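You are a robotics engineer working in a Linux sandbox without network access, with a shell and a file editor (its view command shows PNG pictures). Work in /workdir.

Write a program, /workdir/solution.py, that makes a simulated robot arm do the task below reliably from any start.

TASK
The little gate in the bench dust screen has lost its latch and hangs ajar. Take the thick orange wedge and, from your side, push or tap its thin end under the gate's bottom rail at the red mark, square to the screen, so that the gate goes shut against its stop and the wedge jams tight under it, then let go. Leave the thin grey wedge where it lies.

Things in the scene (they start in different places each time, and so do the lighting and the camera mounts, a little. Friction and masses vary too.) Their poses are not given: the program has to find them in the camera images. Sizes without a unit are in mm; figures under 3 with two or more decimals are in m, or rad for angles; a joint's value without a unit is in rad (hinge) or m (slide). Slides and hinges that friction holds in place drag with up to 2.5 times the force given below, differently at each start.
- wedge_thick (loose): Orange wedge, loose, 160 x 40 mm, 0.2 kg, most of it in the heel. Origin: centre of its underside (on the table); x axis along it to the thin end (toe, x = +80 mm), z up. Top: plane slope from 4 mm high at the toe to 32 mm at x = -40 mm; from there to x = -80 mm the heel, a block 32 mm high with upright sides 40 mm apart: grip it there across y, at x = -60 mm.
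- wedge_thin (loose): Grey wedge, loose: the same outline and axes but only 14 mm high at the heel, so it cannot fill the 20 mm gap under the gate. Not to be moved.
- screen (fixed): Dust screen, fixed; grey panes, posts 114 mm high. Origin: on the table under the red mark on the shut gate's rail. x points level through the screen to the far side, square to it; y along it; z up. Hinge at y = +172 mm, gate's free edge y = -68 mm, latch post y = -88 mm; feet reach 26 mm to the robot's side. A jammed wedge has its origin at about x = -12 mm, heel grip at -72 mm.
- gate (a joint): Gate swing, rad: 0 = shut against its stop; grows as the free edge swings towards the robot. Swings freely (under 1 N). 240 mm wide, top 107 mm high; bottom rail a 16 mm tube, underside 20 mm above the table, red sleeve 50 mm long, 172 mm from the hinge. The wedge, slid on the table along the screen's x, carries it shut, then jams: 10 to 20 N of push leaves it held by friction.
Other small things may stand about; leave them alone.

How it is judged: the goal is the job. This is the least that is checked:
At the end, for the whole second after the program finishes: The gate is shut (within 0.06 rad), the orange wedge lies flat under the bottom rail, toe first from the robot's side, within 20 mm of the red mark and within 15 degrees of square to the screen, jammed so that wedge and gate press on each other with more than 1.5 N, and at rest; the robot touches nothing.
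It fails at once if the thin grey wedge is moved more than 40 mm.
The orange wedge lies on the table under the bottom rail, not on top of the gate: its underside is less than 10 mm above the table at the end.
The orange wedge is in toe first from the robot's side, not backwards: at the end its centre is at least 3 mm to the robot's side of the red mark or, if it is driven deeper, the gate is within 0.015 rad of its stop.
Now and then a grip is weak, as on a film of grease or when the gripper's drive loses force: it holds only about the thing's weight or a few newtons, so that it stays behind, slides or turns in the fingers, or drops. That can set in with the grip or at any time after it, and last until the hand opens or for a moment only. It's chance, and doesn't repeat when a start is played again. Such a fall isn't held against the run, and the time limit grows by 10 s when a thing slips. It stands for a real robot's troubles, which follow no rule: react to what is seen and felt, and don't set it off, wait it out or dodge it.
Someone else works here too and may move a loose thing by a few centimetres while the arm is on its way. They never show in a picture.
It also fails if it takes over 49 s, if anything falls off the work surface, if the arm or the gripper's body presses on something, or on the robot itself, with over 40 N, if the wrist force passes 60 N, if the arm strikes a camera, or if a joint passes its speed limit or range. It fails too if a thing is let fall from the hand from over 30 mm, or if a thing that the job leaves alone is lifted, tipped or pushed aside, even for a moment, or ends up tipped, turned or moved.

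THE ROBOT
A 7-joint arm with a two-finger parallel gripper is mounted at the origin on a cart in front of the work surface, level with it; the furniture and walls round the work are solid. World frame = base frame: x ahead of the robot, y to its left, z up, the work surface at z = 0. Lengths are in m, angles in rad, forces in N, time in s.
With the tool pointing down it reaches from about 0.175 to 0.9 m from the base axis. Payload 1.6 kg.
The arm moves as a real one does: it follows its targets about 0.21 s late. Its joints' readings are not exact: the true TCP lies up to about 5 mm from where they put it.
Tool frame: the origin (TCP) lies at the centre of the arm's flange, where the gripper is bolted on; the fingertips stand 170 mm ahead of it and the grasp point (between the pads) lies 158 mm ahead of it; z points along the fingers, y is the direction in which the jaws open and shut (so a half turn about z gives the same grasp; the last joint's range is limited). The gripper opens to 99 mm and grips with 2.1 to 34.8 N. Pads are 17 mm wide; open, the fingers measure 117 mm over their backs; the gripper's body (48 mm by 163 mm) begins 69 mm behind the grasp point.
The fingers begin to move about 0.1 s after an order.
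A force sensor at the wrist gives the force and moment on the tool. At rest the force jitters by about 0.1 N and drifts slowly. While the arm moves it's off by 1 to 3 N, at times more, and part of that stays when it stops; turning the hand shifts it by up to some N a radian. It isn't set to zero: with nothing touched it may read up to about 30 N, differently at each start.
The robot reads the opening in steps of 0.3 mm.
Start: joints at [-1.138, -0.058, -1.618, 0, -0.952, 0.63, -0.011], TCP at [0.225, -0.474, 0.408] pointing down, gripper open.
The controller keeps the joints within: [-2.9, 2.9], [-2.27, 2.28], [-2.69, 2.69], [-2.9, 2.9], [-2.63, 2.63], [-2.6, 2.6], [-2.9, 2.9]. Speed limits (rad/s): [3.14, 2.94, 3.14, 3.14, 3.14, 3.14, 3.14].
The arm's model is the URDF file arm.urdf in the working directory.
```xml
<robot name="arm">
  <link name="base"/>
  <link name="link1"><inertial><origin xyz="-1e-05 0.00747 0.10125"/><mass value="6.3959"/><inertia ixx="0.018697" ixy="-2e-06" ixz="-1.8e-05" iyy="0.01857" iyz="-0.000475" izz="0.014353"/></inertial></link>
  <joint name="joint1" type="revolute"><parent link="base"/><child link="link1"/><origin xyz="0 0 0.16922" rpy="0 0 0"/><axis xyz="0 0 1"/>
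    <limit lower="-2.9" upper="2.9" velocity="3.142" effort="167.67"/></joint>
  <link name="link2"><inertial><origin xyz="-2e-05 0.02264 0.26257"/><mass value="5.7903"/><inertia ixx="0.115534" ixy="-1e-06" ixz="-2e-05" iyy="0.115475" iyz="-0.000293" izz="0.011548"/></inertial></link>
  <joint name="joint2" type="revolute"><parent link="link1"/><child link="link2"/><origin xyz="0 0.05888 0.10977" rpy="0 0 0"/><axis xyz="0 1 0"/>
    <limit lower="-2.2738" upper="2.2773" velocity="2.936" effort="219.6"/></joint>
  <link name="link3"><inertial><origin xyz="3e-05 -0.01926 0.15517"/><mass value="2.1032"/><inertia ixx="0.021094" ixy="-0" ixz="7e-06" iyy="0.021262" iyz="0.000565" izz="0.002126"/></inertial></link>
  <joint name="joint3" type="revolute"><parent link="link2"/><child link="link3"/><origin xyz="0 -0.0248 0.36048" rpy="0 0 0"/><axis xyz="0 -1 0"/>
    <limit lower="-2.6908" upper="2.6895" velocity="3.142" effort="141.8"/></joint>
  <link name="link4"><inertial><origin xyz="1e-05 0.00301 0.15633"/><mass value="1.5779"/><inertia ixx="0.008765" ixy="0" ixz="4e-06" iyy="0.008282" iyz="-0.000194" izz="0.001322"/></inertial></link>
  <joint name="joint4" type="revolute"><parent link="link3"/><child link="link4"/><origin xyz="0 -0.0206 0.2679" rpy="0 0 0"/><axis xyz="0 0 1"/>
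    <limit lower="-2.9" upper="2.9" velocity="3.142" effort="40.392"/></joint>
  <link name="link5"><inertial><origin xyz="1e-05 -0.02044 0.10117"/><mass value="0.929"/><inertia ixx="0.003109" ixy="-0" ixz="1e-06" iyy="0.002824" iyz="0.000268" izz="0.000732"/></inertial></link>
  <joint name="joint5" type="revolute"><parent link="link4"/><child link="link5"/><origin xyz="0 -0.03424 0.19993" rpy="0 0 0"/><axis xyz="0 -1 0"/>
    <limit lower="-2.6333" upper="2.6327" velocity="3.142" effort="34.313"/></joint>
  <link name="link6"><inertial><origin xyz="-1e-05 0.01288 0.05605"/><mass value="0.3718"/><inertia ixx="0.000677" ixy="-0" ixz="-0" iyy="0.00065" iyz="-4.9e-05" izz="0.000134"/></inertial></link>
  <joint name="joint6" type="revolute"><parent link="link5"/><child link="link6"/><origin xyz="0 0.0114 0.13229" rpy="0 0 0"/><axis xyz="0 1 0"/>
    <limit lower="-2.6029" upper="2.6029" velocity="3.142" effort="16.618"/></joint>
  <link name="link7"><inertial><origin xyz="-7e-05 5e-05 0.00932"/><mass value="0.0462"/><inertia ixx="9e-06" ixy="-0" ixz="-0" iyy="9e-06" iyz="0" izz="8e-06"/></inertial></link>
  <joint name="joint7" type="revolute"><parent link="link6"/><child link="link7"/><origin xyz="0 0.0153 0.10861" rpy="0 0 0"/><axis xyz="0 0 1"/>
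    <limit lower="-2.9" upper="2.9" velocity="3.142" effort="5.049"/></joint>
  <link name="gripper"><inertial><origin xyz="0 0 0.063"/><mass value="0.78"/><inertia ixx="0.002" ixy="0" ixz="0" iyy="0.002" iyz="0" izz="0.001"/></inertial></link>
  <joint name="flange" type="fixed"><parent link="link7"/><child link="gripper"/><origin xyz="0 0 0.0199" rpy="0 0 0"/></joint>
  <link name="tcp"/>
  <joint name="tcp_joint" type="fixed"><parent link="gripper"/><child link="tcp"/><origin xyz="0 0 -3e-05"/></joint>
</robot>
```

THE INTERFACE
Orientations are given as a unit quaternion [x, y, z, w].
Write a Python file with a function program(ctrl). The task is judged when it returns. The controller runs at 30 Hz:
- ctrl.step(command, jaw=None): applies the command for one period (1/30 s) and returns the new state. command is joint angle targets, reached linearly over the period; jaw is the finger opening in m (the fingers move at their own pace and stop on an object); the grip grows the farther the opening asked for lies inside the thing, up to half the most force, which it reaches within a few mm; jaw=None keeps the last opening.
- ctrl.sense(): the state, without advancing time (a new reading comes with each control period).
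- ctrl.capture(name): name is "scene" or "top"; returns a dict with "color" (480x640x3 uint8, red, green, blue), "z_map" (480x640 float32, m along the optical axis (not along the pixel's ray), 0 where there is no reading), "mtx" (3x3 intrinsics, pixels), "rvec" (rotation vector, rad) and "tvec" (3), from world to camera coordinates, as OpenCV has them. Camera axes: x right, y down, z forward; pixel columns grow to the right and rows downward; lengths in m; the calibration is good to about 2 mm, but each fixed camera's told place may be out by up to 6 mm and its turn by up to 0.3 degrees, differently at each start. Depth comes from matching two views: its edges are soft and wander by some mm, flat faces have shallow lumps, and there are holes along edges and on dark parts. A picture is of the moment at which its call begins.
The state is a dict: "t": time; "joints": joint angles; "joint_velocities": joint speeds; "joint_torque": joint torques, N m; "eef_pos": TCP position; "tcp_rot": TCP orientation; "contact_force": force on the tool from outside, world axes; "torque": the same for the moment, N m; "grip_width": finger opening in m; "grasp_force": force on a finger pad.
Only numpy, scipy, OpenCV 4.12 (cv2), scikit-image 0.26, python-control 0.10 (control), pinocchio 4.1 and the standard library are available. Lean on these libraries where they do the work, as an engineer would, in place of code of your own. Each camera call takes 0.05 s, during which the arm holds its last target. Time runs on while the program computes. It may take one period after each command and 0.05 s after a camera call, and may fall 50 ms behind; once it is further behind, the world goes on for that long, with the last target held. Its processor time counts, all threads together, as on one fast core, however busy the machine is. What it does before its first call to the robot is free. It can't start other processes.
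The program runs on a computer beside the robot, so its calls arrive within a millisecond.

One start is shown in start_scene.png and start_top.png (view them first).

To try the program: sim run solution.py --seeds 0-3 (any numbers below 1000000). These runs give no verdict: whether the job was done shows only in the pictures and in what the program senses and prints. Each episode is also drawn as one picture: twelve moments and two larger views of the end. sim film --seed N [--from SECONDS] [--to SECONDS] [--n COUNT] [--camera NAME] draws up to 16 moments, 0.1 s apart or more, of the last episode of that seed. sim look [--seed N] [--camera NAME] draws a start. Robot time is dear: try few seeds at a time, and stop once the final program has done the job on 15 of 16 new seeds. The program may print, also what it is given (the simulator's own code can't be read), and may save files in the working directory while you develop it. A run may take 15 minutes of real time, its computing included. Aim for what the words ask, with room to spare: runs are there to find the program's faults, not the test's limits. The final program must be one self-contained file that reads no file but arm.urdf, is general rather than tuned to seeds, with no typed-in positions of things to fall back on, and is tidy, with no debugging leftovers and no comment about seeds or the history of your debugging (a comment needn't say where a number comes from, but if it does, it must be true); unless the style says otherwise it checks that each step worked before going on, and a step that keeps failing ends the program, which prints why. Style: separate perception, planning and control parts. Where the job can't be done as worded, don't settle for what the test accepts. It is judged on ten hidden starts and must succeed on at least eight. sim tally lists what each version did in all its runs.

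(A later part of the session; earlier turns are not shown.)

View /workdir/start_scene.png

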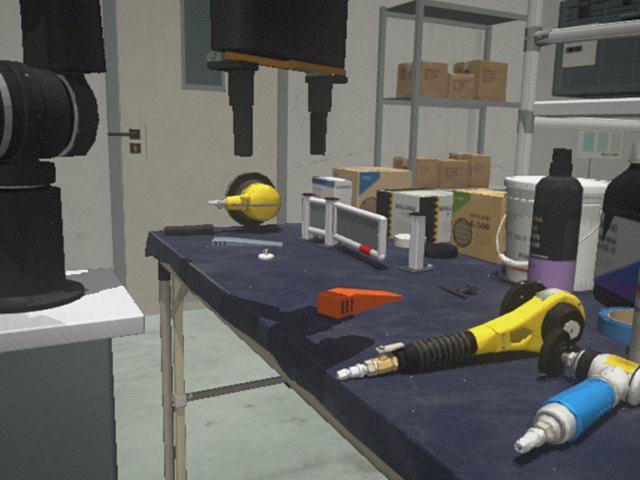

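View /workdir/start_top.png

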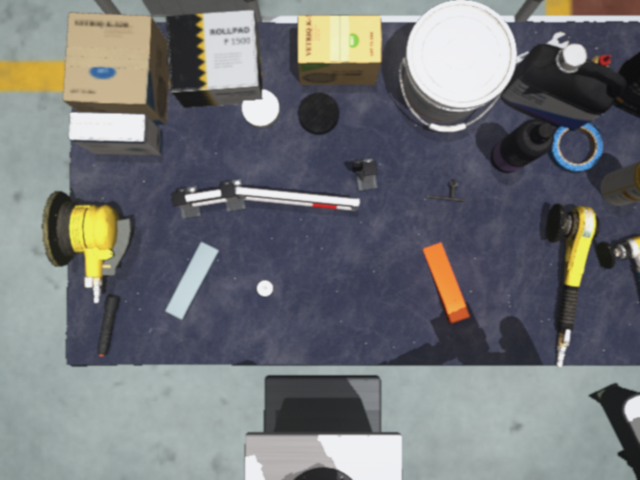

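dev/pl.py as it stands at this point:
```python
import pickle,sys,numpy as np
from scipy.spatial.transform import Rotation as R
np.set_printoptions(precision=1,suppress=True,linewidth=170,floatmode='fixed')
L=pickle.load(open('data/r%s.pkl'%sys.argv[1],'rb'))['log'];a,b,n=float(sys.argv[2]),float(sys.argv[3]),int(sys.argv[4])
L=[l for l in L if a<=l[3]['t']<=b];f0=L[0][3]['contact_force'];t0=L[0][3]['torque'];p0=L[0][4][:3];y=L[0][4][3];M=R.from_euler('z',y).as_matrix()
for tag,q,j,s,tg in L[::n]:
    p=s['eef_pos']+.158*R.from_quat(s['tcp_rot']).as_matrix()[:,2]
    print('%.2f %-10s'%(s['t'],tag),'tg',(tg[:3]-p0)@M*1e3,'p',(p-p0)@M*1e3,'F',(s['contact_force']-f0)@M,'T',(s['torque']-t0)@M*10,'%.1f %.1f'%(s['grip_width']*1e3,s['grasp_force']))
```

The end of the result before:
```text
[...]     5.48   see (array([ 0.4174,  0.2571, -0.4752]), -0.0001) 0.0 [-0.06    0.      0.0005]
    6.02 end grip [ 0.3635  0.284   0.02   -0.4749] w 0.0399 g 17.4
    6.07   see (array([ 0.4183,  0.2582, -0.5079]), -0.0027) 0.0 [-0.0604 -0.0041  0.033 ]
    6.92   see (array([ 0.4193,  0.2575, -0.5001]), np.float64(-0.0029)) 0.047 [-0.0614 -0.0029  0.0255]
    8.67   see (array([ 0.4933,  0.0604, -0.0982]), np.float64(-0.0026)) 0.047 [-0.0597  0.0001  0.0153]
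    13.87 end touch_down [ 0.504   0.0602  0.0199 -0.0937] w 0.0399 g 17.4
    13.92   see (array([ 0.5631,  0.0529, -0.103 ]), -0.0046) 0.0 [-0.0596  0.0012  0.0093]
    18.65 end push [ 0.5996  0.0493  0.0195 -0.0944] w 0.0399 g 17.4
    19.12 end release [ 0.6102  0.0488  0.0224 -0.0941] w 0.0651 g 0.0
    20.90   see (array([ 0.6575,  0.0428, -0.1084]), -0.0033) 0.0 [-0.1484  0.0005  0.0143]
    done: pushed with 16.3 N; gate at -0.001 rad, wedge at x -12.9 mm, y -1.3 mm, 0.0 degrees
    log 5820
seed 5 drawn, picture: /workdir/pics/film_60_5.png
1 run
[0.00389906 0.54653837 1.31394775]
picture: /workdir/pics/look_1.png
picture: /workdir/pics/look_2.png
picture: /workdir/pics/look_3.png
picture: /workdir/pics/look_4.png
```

```bash
cd /workdir; python3 - <<'E'
import pickle,glob,cv2,numpy as np
c=pickle.load(open(glob.glob('/workdir/data/h546538*')[0],'rb'))['top'][0]['color'][...,::-1]
for i in range(1,5): print(27+i,np.abs(cv2.imread('pics/look_%d.png'%i)[:480,:640].astype(int)-c).mean())
E
python3 dev/pl.py 5820 8.6 14 5; sim film --seed 5 --from 8.6 --to 14 --n 8
```

```text
28 0.0
29 33.76564019097222
30 34.02898871527778
31 21.216625434027776
8.62            tg [0.0 0.0 0.0] p [-0.4  0.7  0.1] F [0.0 0.0 0.0] T [0.0 0.0 0.0] 39.9 17.4
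8.83            tg [ 0.3 -0.0  0.0] p [-0.1  0.3  0.0] F [ 0.0 -0.3  0.3] T [-0.1 -0.0 -0.1] 39.9 17.4
9.00            tg [ 2.3 -0.0  0.0] p [0.3 0.1 0.0] F [-0.2 -0.5  0.1] T [-0.2  0.2 -0.2] 39.9 17.4
9.17            tg [ 6.9 -0.0  0.0] p [2.3 0.1 0.1] F [-0.3 -0.1  0.7] T [-0.1  0.1 -0.1] 39.9 17.4
9.33            tg [14.2 -0.0  0.0] p [6.6 0.1 0.1] F [ 0.0 -0.1  0.5] T [-0.3  0.1 -0.2] 39.9 17.4
9.50            tg [24.0 -0.0  0.0] p [13.5  0.1  0.0] F [-0.3 -0.9 -0.0] T [-0.2  0.1 -0.2] 39.9 17.4
9.67            tg [35.5 -0.0  0.0] p [22.8  0.0 -0.0] F [ 0.0 -0.7  0.5] T [-0.0  0.2 -0.2] 39.9 17.4
9.83            tg [47.7 -0.0  0.0] p [33.9  0.0 -0.0] F [-0.6 -0.5  0.7] T [-0.1  0.1 -0.2] 39.9 17.4
10.00            tg [59.7 -0.0  0.0] p [45.3 -0.1 -0.2] F [-1.4 -0.7  0.4] T [-0.7  1.7 -0.6] 39.9 17.4
10.17            tg [70.2 -0.0  0.0] p [57.4 -0.1 -0.2] F [-1.1 -0.7  0.4] T [-0.7  1.7 -0.7] 39.9 17.4
10.33            tg [78.6 -0.0  0.0] p [68.2 -0.1 -0.1] F [-1.1 -0.7  0.5] T [-0.9  1.5 -0.7] 39.9 17.4
10.50            tg [84.3 -0.0  0.0] p [76.8 -0.1 -0.1] F [-0.9 -0.2  0.1] T [-0.6  1.5 -0.7] 39.9 17.4
10.67            tg [87.2 -0.0  0.0] p [82.9 -0.0 -0.0] F [-0.7 -0.5 -0.1] T [-0.9  1.3 -0.8] 39.9 17.4
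10.83            tg [88.1 -0.0  0.0] p [86.3 -0.1 -0.0] F [-0.8 -0.6  0.1] T [-0.8  1.3 -0.8] 39.9 17.4
11.00            tg [88.1 -0.0  0.0] p [87.6 -0.1  0.1] F [-0.8 -0.8  0.1] T [-0.9  1.5 -0.8] 39.9 17.4
11.17            tg [87.7 -0.0  0.0] p [88.0 -0.0  0.1] F [-0.7 -0.7 -0.0] T [-0.9  1.5 -0.8] 39.9 17.4
11.33            tg [79.1  0.2  0.0] p [87.9 -0.1  0.2] F [ 0.4 -0.5 -0.0] T [ 0.0 -0.1 -0.1] 39.9 17.4
11.50            tg [70.5  0.4  0.0] p [80.3 -0.3 -0.2] F [-0.5 -0.1 -0.3] T [-0.3  0.2 -0.1] 39.9 17.4
11.67            tg [70.1  0.4  0.0] p [72.8  0.2  0.7] F [-0.2 -0.2  0.6] T [-0.1  0.3 -0.1] 39.9 17.4
11.83            tg [70.1  0.4 -0.0] p [71.1  0.4  0.5] F [-0.4 -0.5  0.1] T [-0.1  0.2 -0.2] 39.9 17.4
12.00            tg [70.1  0.4 -5.5] p [70.5  0.4 -0.2] F [ 0.0 -0.5  0.2] T [-0.1  0.0 -0.1] 39.9 17.4
12.17            tg [ 70.1   0.4 -21.5] p [70.6  0.5 -5.3] F [ 0.0 -0.4  0.9] T [-0.1  0.0 -0.1] 39.9 17.4
12.33            tg [ 70.1   0.4 -37.5] p [ 70.1   0.4 -19.8] F [-0.9  0.1  0.9] T [-0.1  0.1 -0.1] 39.9 17.4
12.50            tg [ 70.1   0.4 -43.0] p [ 69.1   0.2 -35.2] F [-0.1 -0.4 -0.2] T [-0.1  0.2 -0.2] 39.9 17.4
12.67            tg [ 70.1   0.4 -43.0] p [ 69.4   0.2 -41.7] F [-0.1 -1.0 -0.1] T [-0.2 -0.0 -0.0] 39.9 17.4
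12.83 touch_down tg [ 70.1   0.4 -43.0] p [ 70.4   0.5 -42.1] F [-0.1 -0.4  0.3] T [-0.2  0.1 -0.1] 39.9 17.4
13.00 touch_down tg [ 70.1   0.4 -44.3] p [ 70.5   0.5 -42.5] F [-0.3 -0.5  0.2] T [-0.1  0.0 -0.2] 39.9 17.4
13.17 touch_down tg [ 70.1   0.4 -45.7] p [ 70.2   0.4 -44.0] F [-0.4 -0.3 -0.2] T [-0.2  0.1 -0.2] 39.9 17.4
13.33 touch_down tg [ 70.1   0.4 -47.0] p [ 70.1   0.4 -45.4] F [ 0.1 -0.3  0.0] T [-0.2  0.0 -0.1] 39.9 17.4
13.50 touch_down tg [ 70.1   0.4 -48.3] p [ 70.1   0.4 -46.8] F [-0.1 -0.6 -0.0] T [-0.2  0.1 -0.1] 39.9 17.4
13.67 touch_down tg [ 70.1   0.4 -46.8] p [ 70.1   0.4 -47.1] F [-2.5 -1.8 10.7] T [-1.0  3.9 -0.2] 39.9 17.4
13.83 touch_down tg [ 70.1   0.4 -46.8] p [ 70.1   0.4 -47.0] F [-1.9 -1.2  5.2] T [-0.7  3.0 -0.1] 39.9 17.4
picture: /workdir/pics/part_1_5.png
```

```bash
cd /workdir; sim run solution.py --seeds 28;  sim run solution.py --seeds 101; sim run solution.py --seeds 200-207
```

```text
seed 28: ran (20.6 s)
  peaks (forces smoothed over 0.04 s; joint_speed as a share of its limit): {'wrist_N': 18.19, 'joint_speed': 0.42}
  printed:
    done: pushed with 17.2 N; gate at -0.005 rad, wedge at x -12.4 mm, y 1.4 mm, 0.1 degrees
seed 28 drawn, picture: /workdir/pics/film_61_28.png
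1 run
seed 101: ran (18.83 s)
  peaks (forces smoothed over 0.04 s; joint_speed as a share of its limit): {'wrist_N': 17.0, 'joint_speed': 0.28}
  printed:
    done: pushed with 16.5 N; gate at -0.009 rad, wedge at x -10.3 mm, y 1.5 mm, 0.1 degrees
seed 101 drawn, picture: /workdir/pics/film_62_101.png
1 run
seed 200: ran (20.95 s, 0.05 s of it while the program computed)
  peaks (forces smoothed over 0.04 s; joint_speed as a share of its limit): {'wrist_N': 17.61, 'joint_speed': 0.53}
  printed:
    done: pushed with 16.7 N; gate at -0.009 rad, wedge at x -9.6 mm, y -0.6 mm, 0.2 degrees
seed 201: ran (20.72 s, 0.05 s of it while the program computed)
  peaks (forces smoothed over 0.04 s; joint_speed as a share of its limit): {'wrist_N': 17.68, 'joint_speed': 0.52}
  printed:
    done: pushed with 16.4 N; gate at -0.002 rad, wedge at x -12.2 mm, y -0.7 mm, 0.2 degrees
seed 202: ran (23.32 s)
  peaks (forces smoothed over 0.04 s; joint_speed as a share of its limit): {'wrist_N': 17.4, 'joint_speed': 0.37}
  printed:
    attempt 1 failed at 5.6 s: the wedge slipped out of the fingers
    done: pushed with 16.5 N; gate at -0.006 rad, wedge at x -10.9 mm, y 1.5 mm, -0.3 degrees
seed 203: ran (21.49 s, 0.06 s of it while the program computed)
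  peaks (forces smoothed over 0.04 s; joint_speed as a share of its limit): {'wrist_N': 17.99, 'joint_speed': 0.54}; upsets: ['wedge_thick was moved 23 mm at 2.6 s']
  printed:
    done: pushed with 16.8 N; gate at 0.014 rad, wedge at x -12.0 mm, y -0.2 mm, 0.4 degrees
seed 204: ran (21.8 s)
  peaks (forces smoothed over 0.04 s; joint_speed as a share of its limit): {'wrist_N': 17.34, 'joint_speed': 0.54}
  printed:
    attempt 1 failed at 7.9 s: the wedge slipped out of the fingers
    done: pushed with 16.6 N; gate at -0.019 rad, wedge at x -10.3 mm, y -0.3 mm, 0.4 degrees
seed 205: ran (21.43 s)
  peaks (forces smoothed over 0.04 s; joint_speed as a share of its limit): {'wrist_N': 17.63, 'joint_speed': 0.53}; upsets: ['wedge_thick was moved 21 mm at 2.3 s']
  printed:
    done: pushed with 16.4 N; gate at -0.004 rad, wedge at x -11.7 mm, y -0.3 mm, 0.6 degrees
seed 206: ran (23.68 s)
  peaks (forces smoothed over 0.04 s; joint_speed as a share of its limit): {'wrist_N': 17.49, 'joint_speed': 0.41}; upsets: ['wedge_thick was moved 22 mm at 1.7 s']
  printed:
    attempt 1 failed at 5.6 s: the wedge slipped out of the fingers
    done: pushed with 16.2 N; gate at -0.004 rad, wedge at x -11.4 mm, y 0.7 mm, -0.2 degrees
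seed 207: ran (18.93 s)
  peaks (forces smoothed over 0.04 s; joint_speed as a share of its limit): {'wrist_N': 17.44, 'joint_speed': 0.32}; upsets: ['wedge_thick was moved 16 mm at 1.0 s']
  printed:
    done: pushed with 16.5 N; gate at -0.008 rad, wedge at x -10.3 mm, y 2.1 mm, -0.2 degrees
seed 200 drawn, picture: /workdir/pics/film_70_200.png
seed 201 drawn, picture: /workdir/pics/film_70_201.png
seed 202 drawn, picture: /workdir/pics/film_70_202.png
seed 203 drawn, picture: /workdir/pics/film_70_203.png
seed 204 drawn, picture: /workdir/pics/film_70_204.png
seed 205 drawn, picture: /workdir/pics/film_70_205.png
seed 206 drawn, picture: /workdir/pics/film_70_206.png
seed 207 drawn, picture: /workdir/pics/film_70_207.png
8 run
```

```bash
cd /workdir; sim run solution.py --seeds 208-215; sim film --seed 204 --from 6.8 --to 12 --n 12; python3 - <<'E'
import cv2,glob,numpy as np
T=[]
for n in [28,*range(200,216)]:
    f=sorted(glob.glob('pics/film_*_%d.png'%n))[-1];im=cv2.imread(f)[675:]
    t=np.hstack([im[90:330,110:470],im[130:370,760:1040]]).copy();cv2.putText(t,str(n),(5,20),0,.7,(0,255,255),2);T.append(t)
T+=[T[0]*0]
cv2.imwrite('dev/m.png',np.vstack([np.hstack(T[i:i+3]) for i in range(0,18,3)]))
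E
```

View /workdir/dev/m.png

```text
seed 208: ran (20.08 s, 0.05 s of it while the program computed)
  peaks (forces smoothed over 0.04 s; joint_speed as a share of its limit): {'wrist_N': 17.49, 'joint_speed': 0.37}
  printed:
    done: pushed with 16.5 N; gate at 0.000 rad, wedge at x -11.2 mm, y 0.6 mm, 0.1 degrees
seed 209: ran (20.52 s, 0.05 s of it while the program computed)
  peaks (forces smoothed over 0.04 s; joint_speed as a share of its limit): {'wrist_N': 17.71, 'joint_speed': 0.41}
  printed:
    done: pushed with 16.4 N; gate at -0.015 rad, wedge at x -9.5 mm, y 0.1 mm, -0.0 degrees
seed 210: ran (19.87 s)
  peaks (forces smoothed over 0.04 s; joint_speed as a share of its limit): {'wrist_N': 17.63, 'joint_speed': 0.29}; upsets: ['wedge_thick was moved 23 mm at 1.3 s']
  printed:
    done: pushed with 16.4 N; gate at -0.016 rad, wedge at x -9.2 mm, y 1.7 mm, -0.3 degrees
seed 211: ran (21.63 s)
  peaks (forces smoothed over 0.04 s; joint_speed as a share of its limit): {'wrist_N': 18.11, 'joint_speed': 0.54}; upsets: ['wedge_thick was moved 22 mm at 2.4 s']
  printed:
    done: pushed with 16.8 N; gate at -0.002 rad, wedge at x -10.9 mm, y -0.5 mm, -0.1 degrees
seed 212: ran (18.97 s)
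  peaks (forces smoothed over 0.04 s; joint_speed as a share of its limit): {'wrist_N': 17.86, 'joint_speed': 0.3}
  printed:
    done: pushed with 16.4 N; gate at 0.008 rad, wedge at x -12.9 mm, y 1.3 mm, -0.1 degrees
seed 213: ran (20.8 s)
  peaks (forces smoothed over 0.04 s; joint_speed as a share of its limit): {'wrist_N': 17.94, 'joint_speed': 0.54}
  printed:
    done: pushed with 16.7 N; gate at -0.022 rad, wedge at x -8.5 mm, y -0.5 mm, 0.2 degrees
seed 214: ran (18.67 s)
  peaks (forces smoothed over 0.04 s; joint_speed as a share of its limit): {'wrist_N': 17.68, 'joint_speed': 0.32}; upsets: ['wedge_thick was moved 24 mm at 1.1 s']
  printed:
    done: pushed with 16.5 N; gate at -0.007 rad, wedge at x -10.2 mm, y 2.2 mm, -0.2 degrees
seed 215: ran (21.42 s, 0.05 s of it while the program computed)
  peaks (forces smoothed over 0.04 s; joint_speed as a share of its limit): {'wrist_N': 17.43, 'joint_speed': 0.52}; upsets: ['wedge_thick was moved 25 mm at 2.2 s']
  printed:
    done: pushed with 16.5 N; gate at -0.004 rad, wedge at x -10.9 mm, y -0.9 mm, -0.2 degrees
seed 208 drawn, picture: /workdir/pics/film_78_208.png
seed 209 drawn, picture: /workdir/pics/film_78_209.png
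seed 210 drawn, picture: /workdir/pics/film_78_210.png
seed 211 drawn, picture: /workdir/pics/film_78_211.png
seed 212 drawn, picture: /workdir/pics/film_78_212.png
seed 213 drawn, picture: /workdir/pics/film_78_213.png
seed 214 drawn, picture: /workdir/pics/film_78_214.png
seed 215 drawn, picture: /workdir/pics/film_78_215.png
8 run
picture: /workdir/pics/part_2_204.png
```

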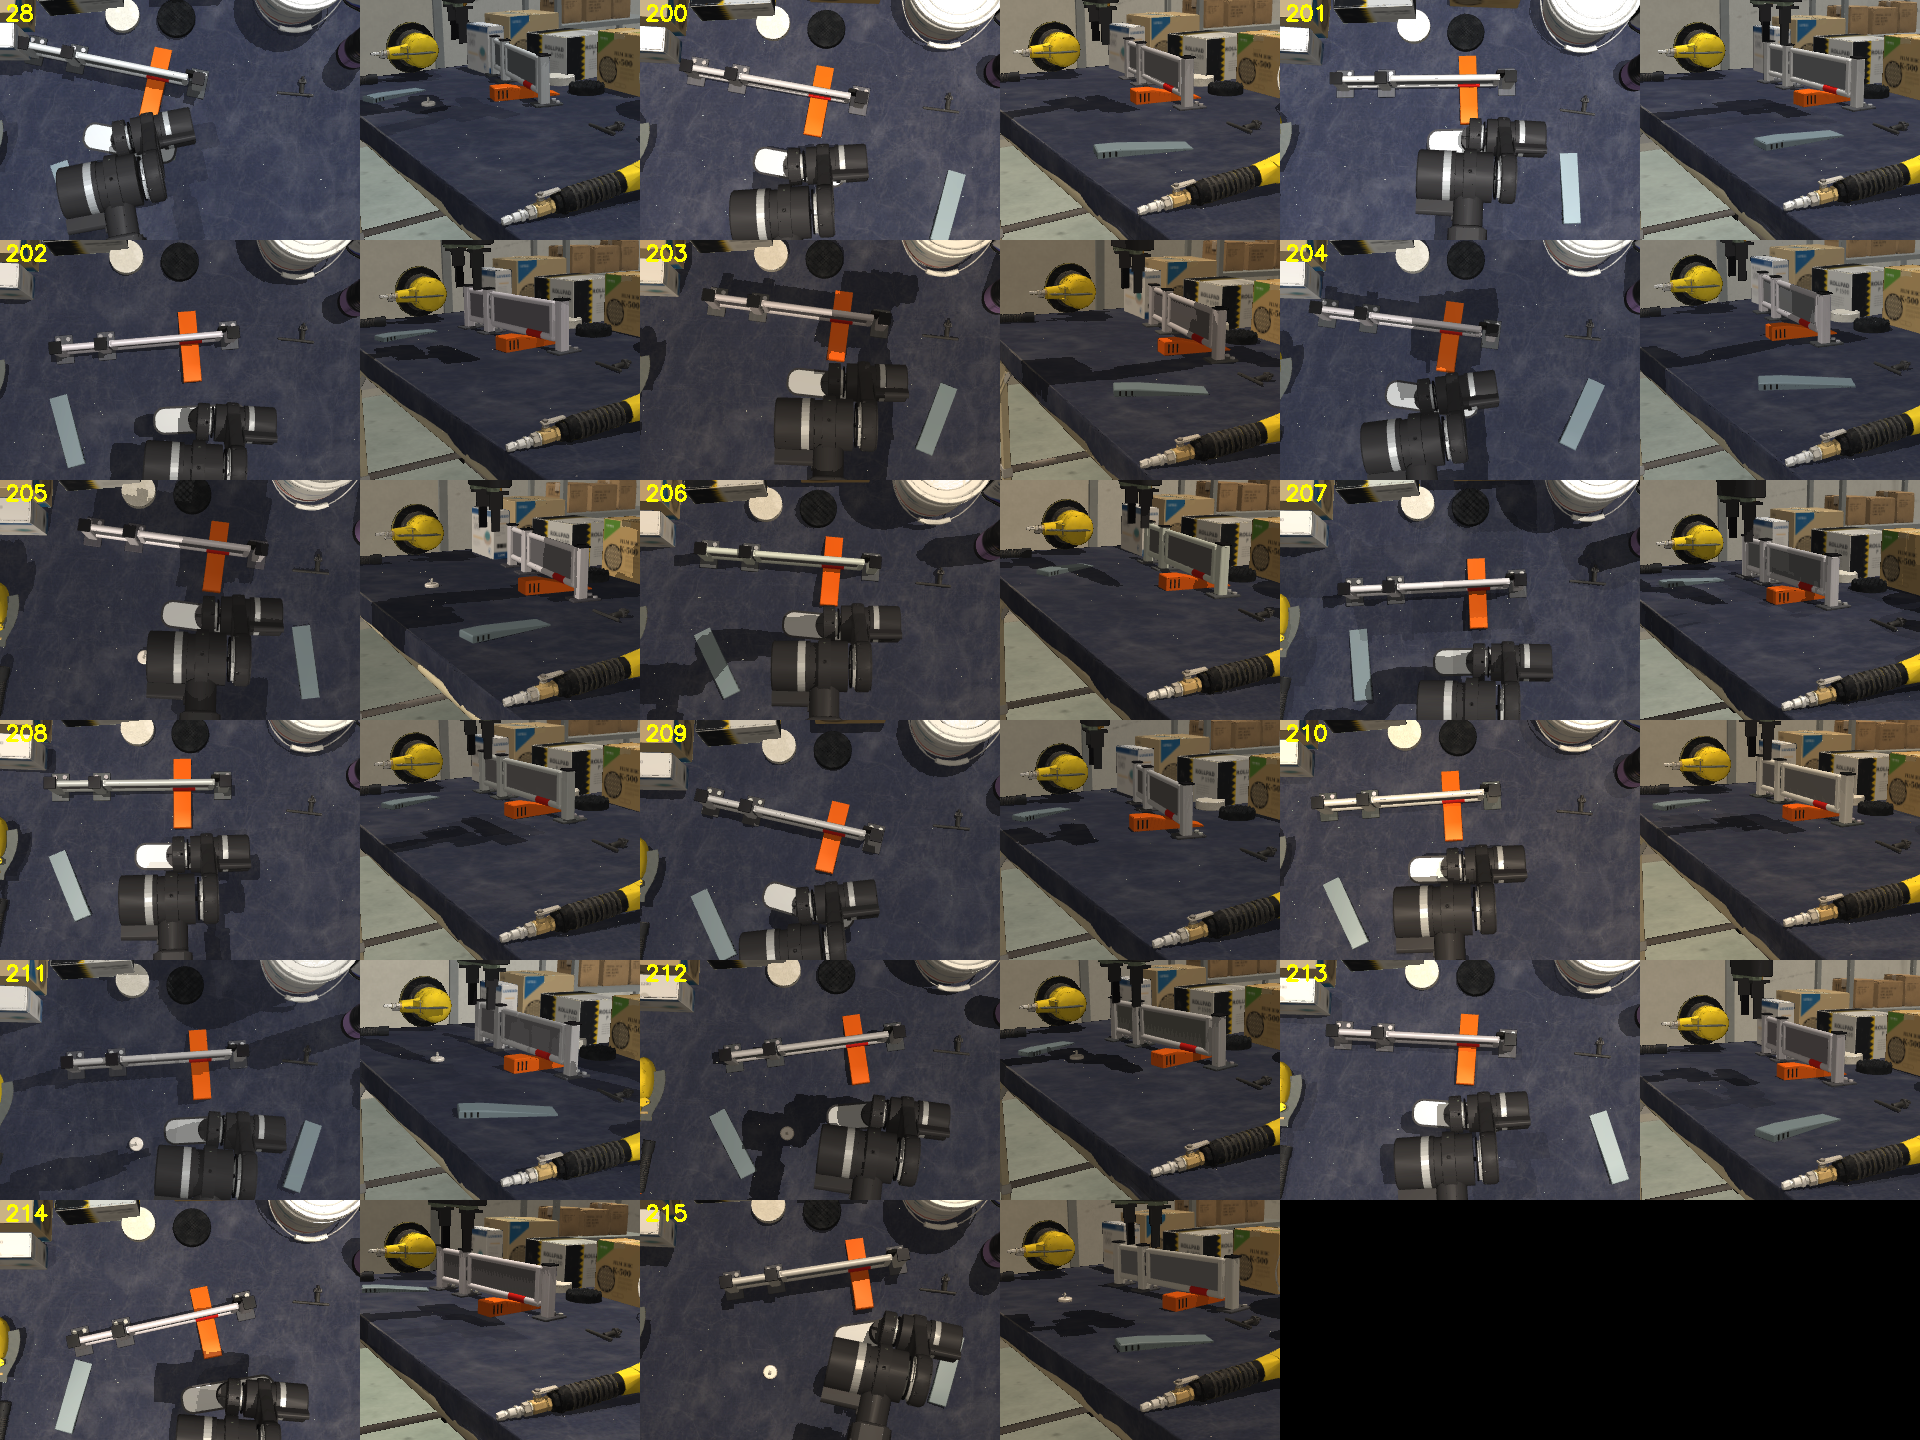

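View /workdir/pics/part_2_204.png

```bash
cd /workdir; sim tally | tail -25; grep -n -i -E "seed|debug|pickle|open\(" solution.py; grep -n "#" solution.py | cut -c1-130; rm -rf data __pycache__; wc -l solution.py
```

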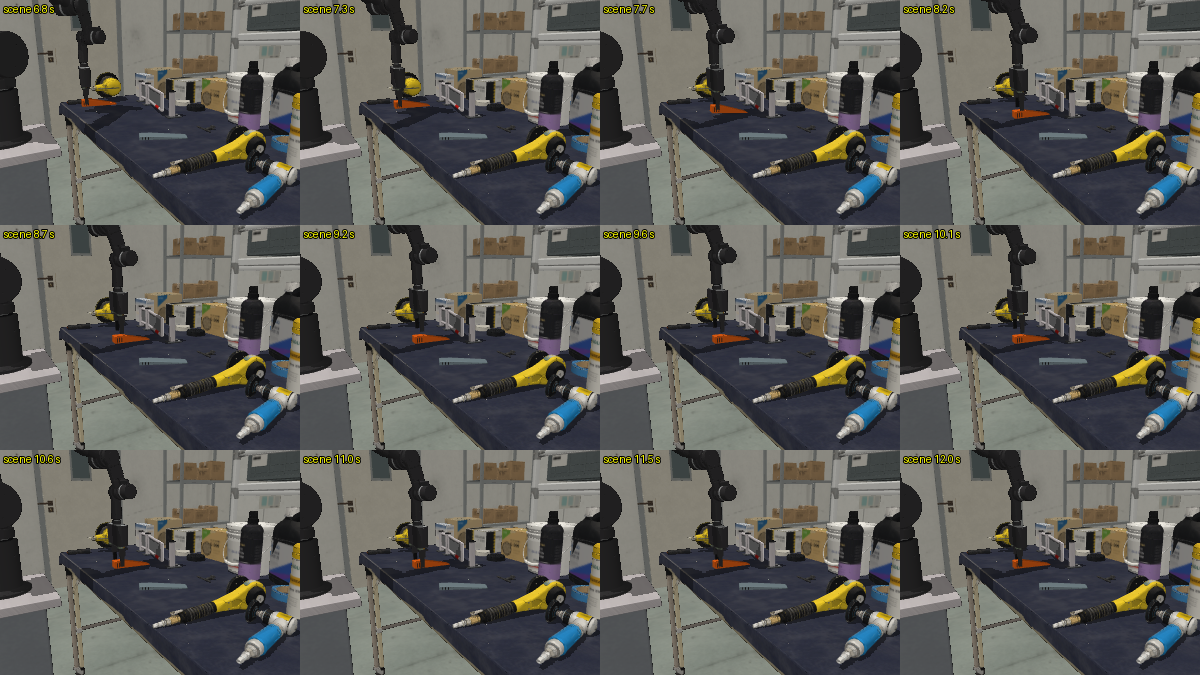

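```text
versions 1-3: 15 runs
version 4, dev/t.py: 8 runs, on seeds 4-11; peak wrist force 31 N, highest fall 0 mm, largest shift of a thing to be left alone 0 mm
version 5, dev/t.py: 1 runs, on seeds 7; peak wrist force 18 N, highest fall 14 mm, largest shift of a thing to be left alone 0 mm
version 6, dev/t.py: 1 runs, on seeds 8; peak wrist force 17 N, highest fall 0 mm, largest shift of a thing to be left alone 0 mm
version 7, dev/t.py: 1 runs, on seeds 5; peak wrist force 18 N, highest fall 0 mm, largest shift of a thing to be left alone 0 mm
version 8, dev/t.py: 1 runs, on seeds 4; peak wrist force 17 N, highest fall 0 mm, largest shift of a thing to be left alone 0 mm
version 9, dev/t.py: 1 runs, on seeds 9; peak wrist force 18 N, highest fall 0 mm, largest shift of a thing to be left alone 0 mm
version 10, dev/t.py: 2 runs, on seeds 2,4; peak wrist force 18 N, highest fall 0 mm, largest shift of a thing to be left alone 0 mm
version 11, solution.py: 8 runs, on seeds 100-107; peak wrist force 18 N, highest fall 0 mm, largest shift of a thing to be left alone 0 mm
version 12, dev/t.py: 1 runs, on seeds 101; peak wrist force 0 N, highest fall 0 mm, largest shift of a thing to be left alone 0 mm
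version 13, dev/grab.py: 20 runs, on seeds 20-39; peak wrist force 0 N, highest fall 0 mm, largest shift of a thing to be left alone 0 mm
version 14, dev/t.py: 1 runs, on seeds 5; peak wrist force 17 N, highest fall 0 mm, largest shift of a thing to be left alone 0 mm
version 15, solution.py as it stands: 18 runs, on seeds 28,101,200-215; peak wrist force 18 N, highest fall 0 mm, largest shift of a thing to be left alone 0 mm
20:# The wedge in its own frame.
28:# The screen in its own frame.
31:PANE_Y = (0.210, 0.265)  # A stretch of the fixed pane, beyond the hinge.
38:# The robot and the time allowed.
88:# ---------------------------------------------------------------- perception
165:            rail[2] += np.pi  # Seen from the robot, the hinge is at the left end.
169:        # Depth rounds off the rail's free end, so that is taken from the colour alone.
209:    rise: float  # How much higher its top is seen than it was expected.
257:    # The top falls towards the toe. Either end may be hidden, so start the fit from each.
282:    # Depth misses thin upright parts, so nothing is taken to be lower than 25 mm.
287:# ------------------------------------------------------------------ planning
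289:GRASP_Z = 0.020      # Leaves the fingertips 8 mm above the table.
293:NUDGE = 0.018        # How far the toe swings the gate ahead to make room for setting down.
340:        # Before the gate the fingers need room too; beyond it there is only the toe.
413:# ------------------------------------------------------------------- control
421:    SKIM = 0.001  # Long slides start this far above the table, on which the wedge would judder.
434:        self.zero = self.force()  # The force reading with nothing touched.
435:        self.table_z = GRASP_Z    # The hand's height when the held wedge lies on the table.
566:            # Near the jam, light pressure keeps the heel on the table without much friction.
574:# ---------------------------------------------------------------------- task
589:        self.pose = None  # Where the wedge was last seen or is expected.
649:        under_gate = planner.at_gate(self.pose)  # There the gate and the hand can hide all of it.
766 solution.py
```

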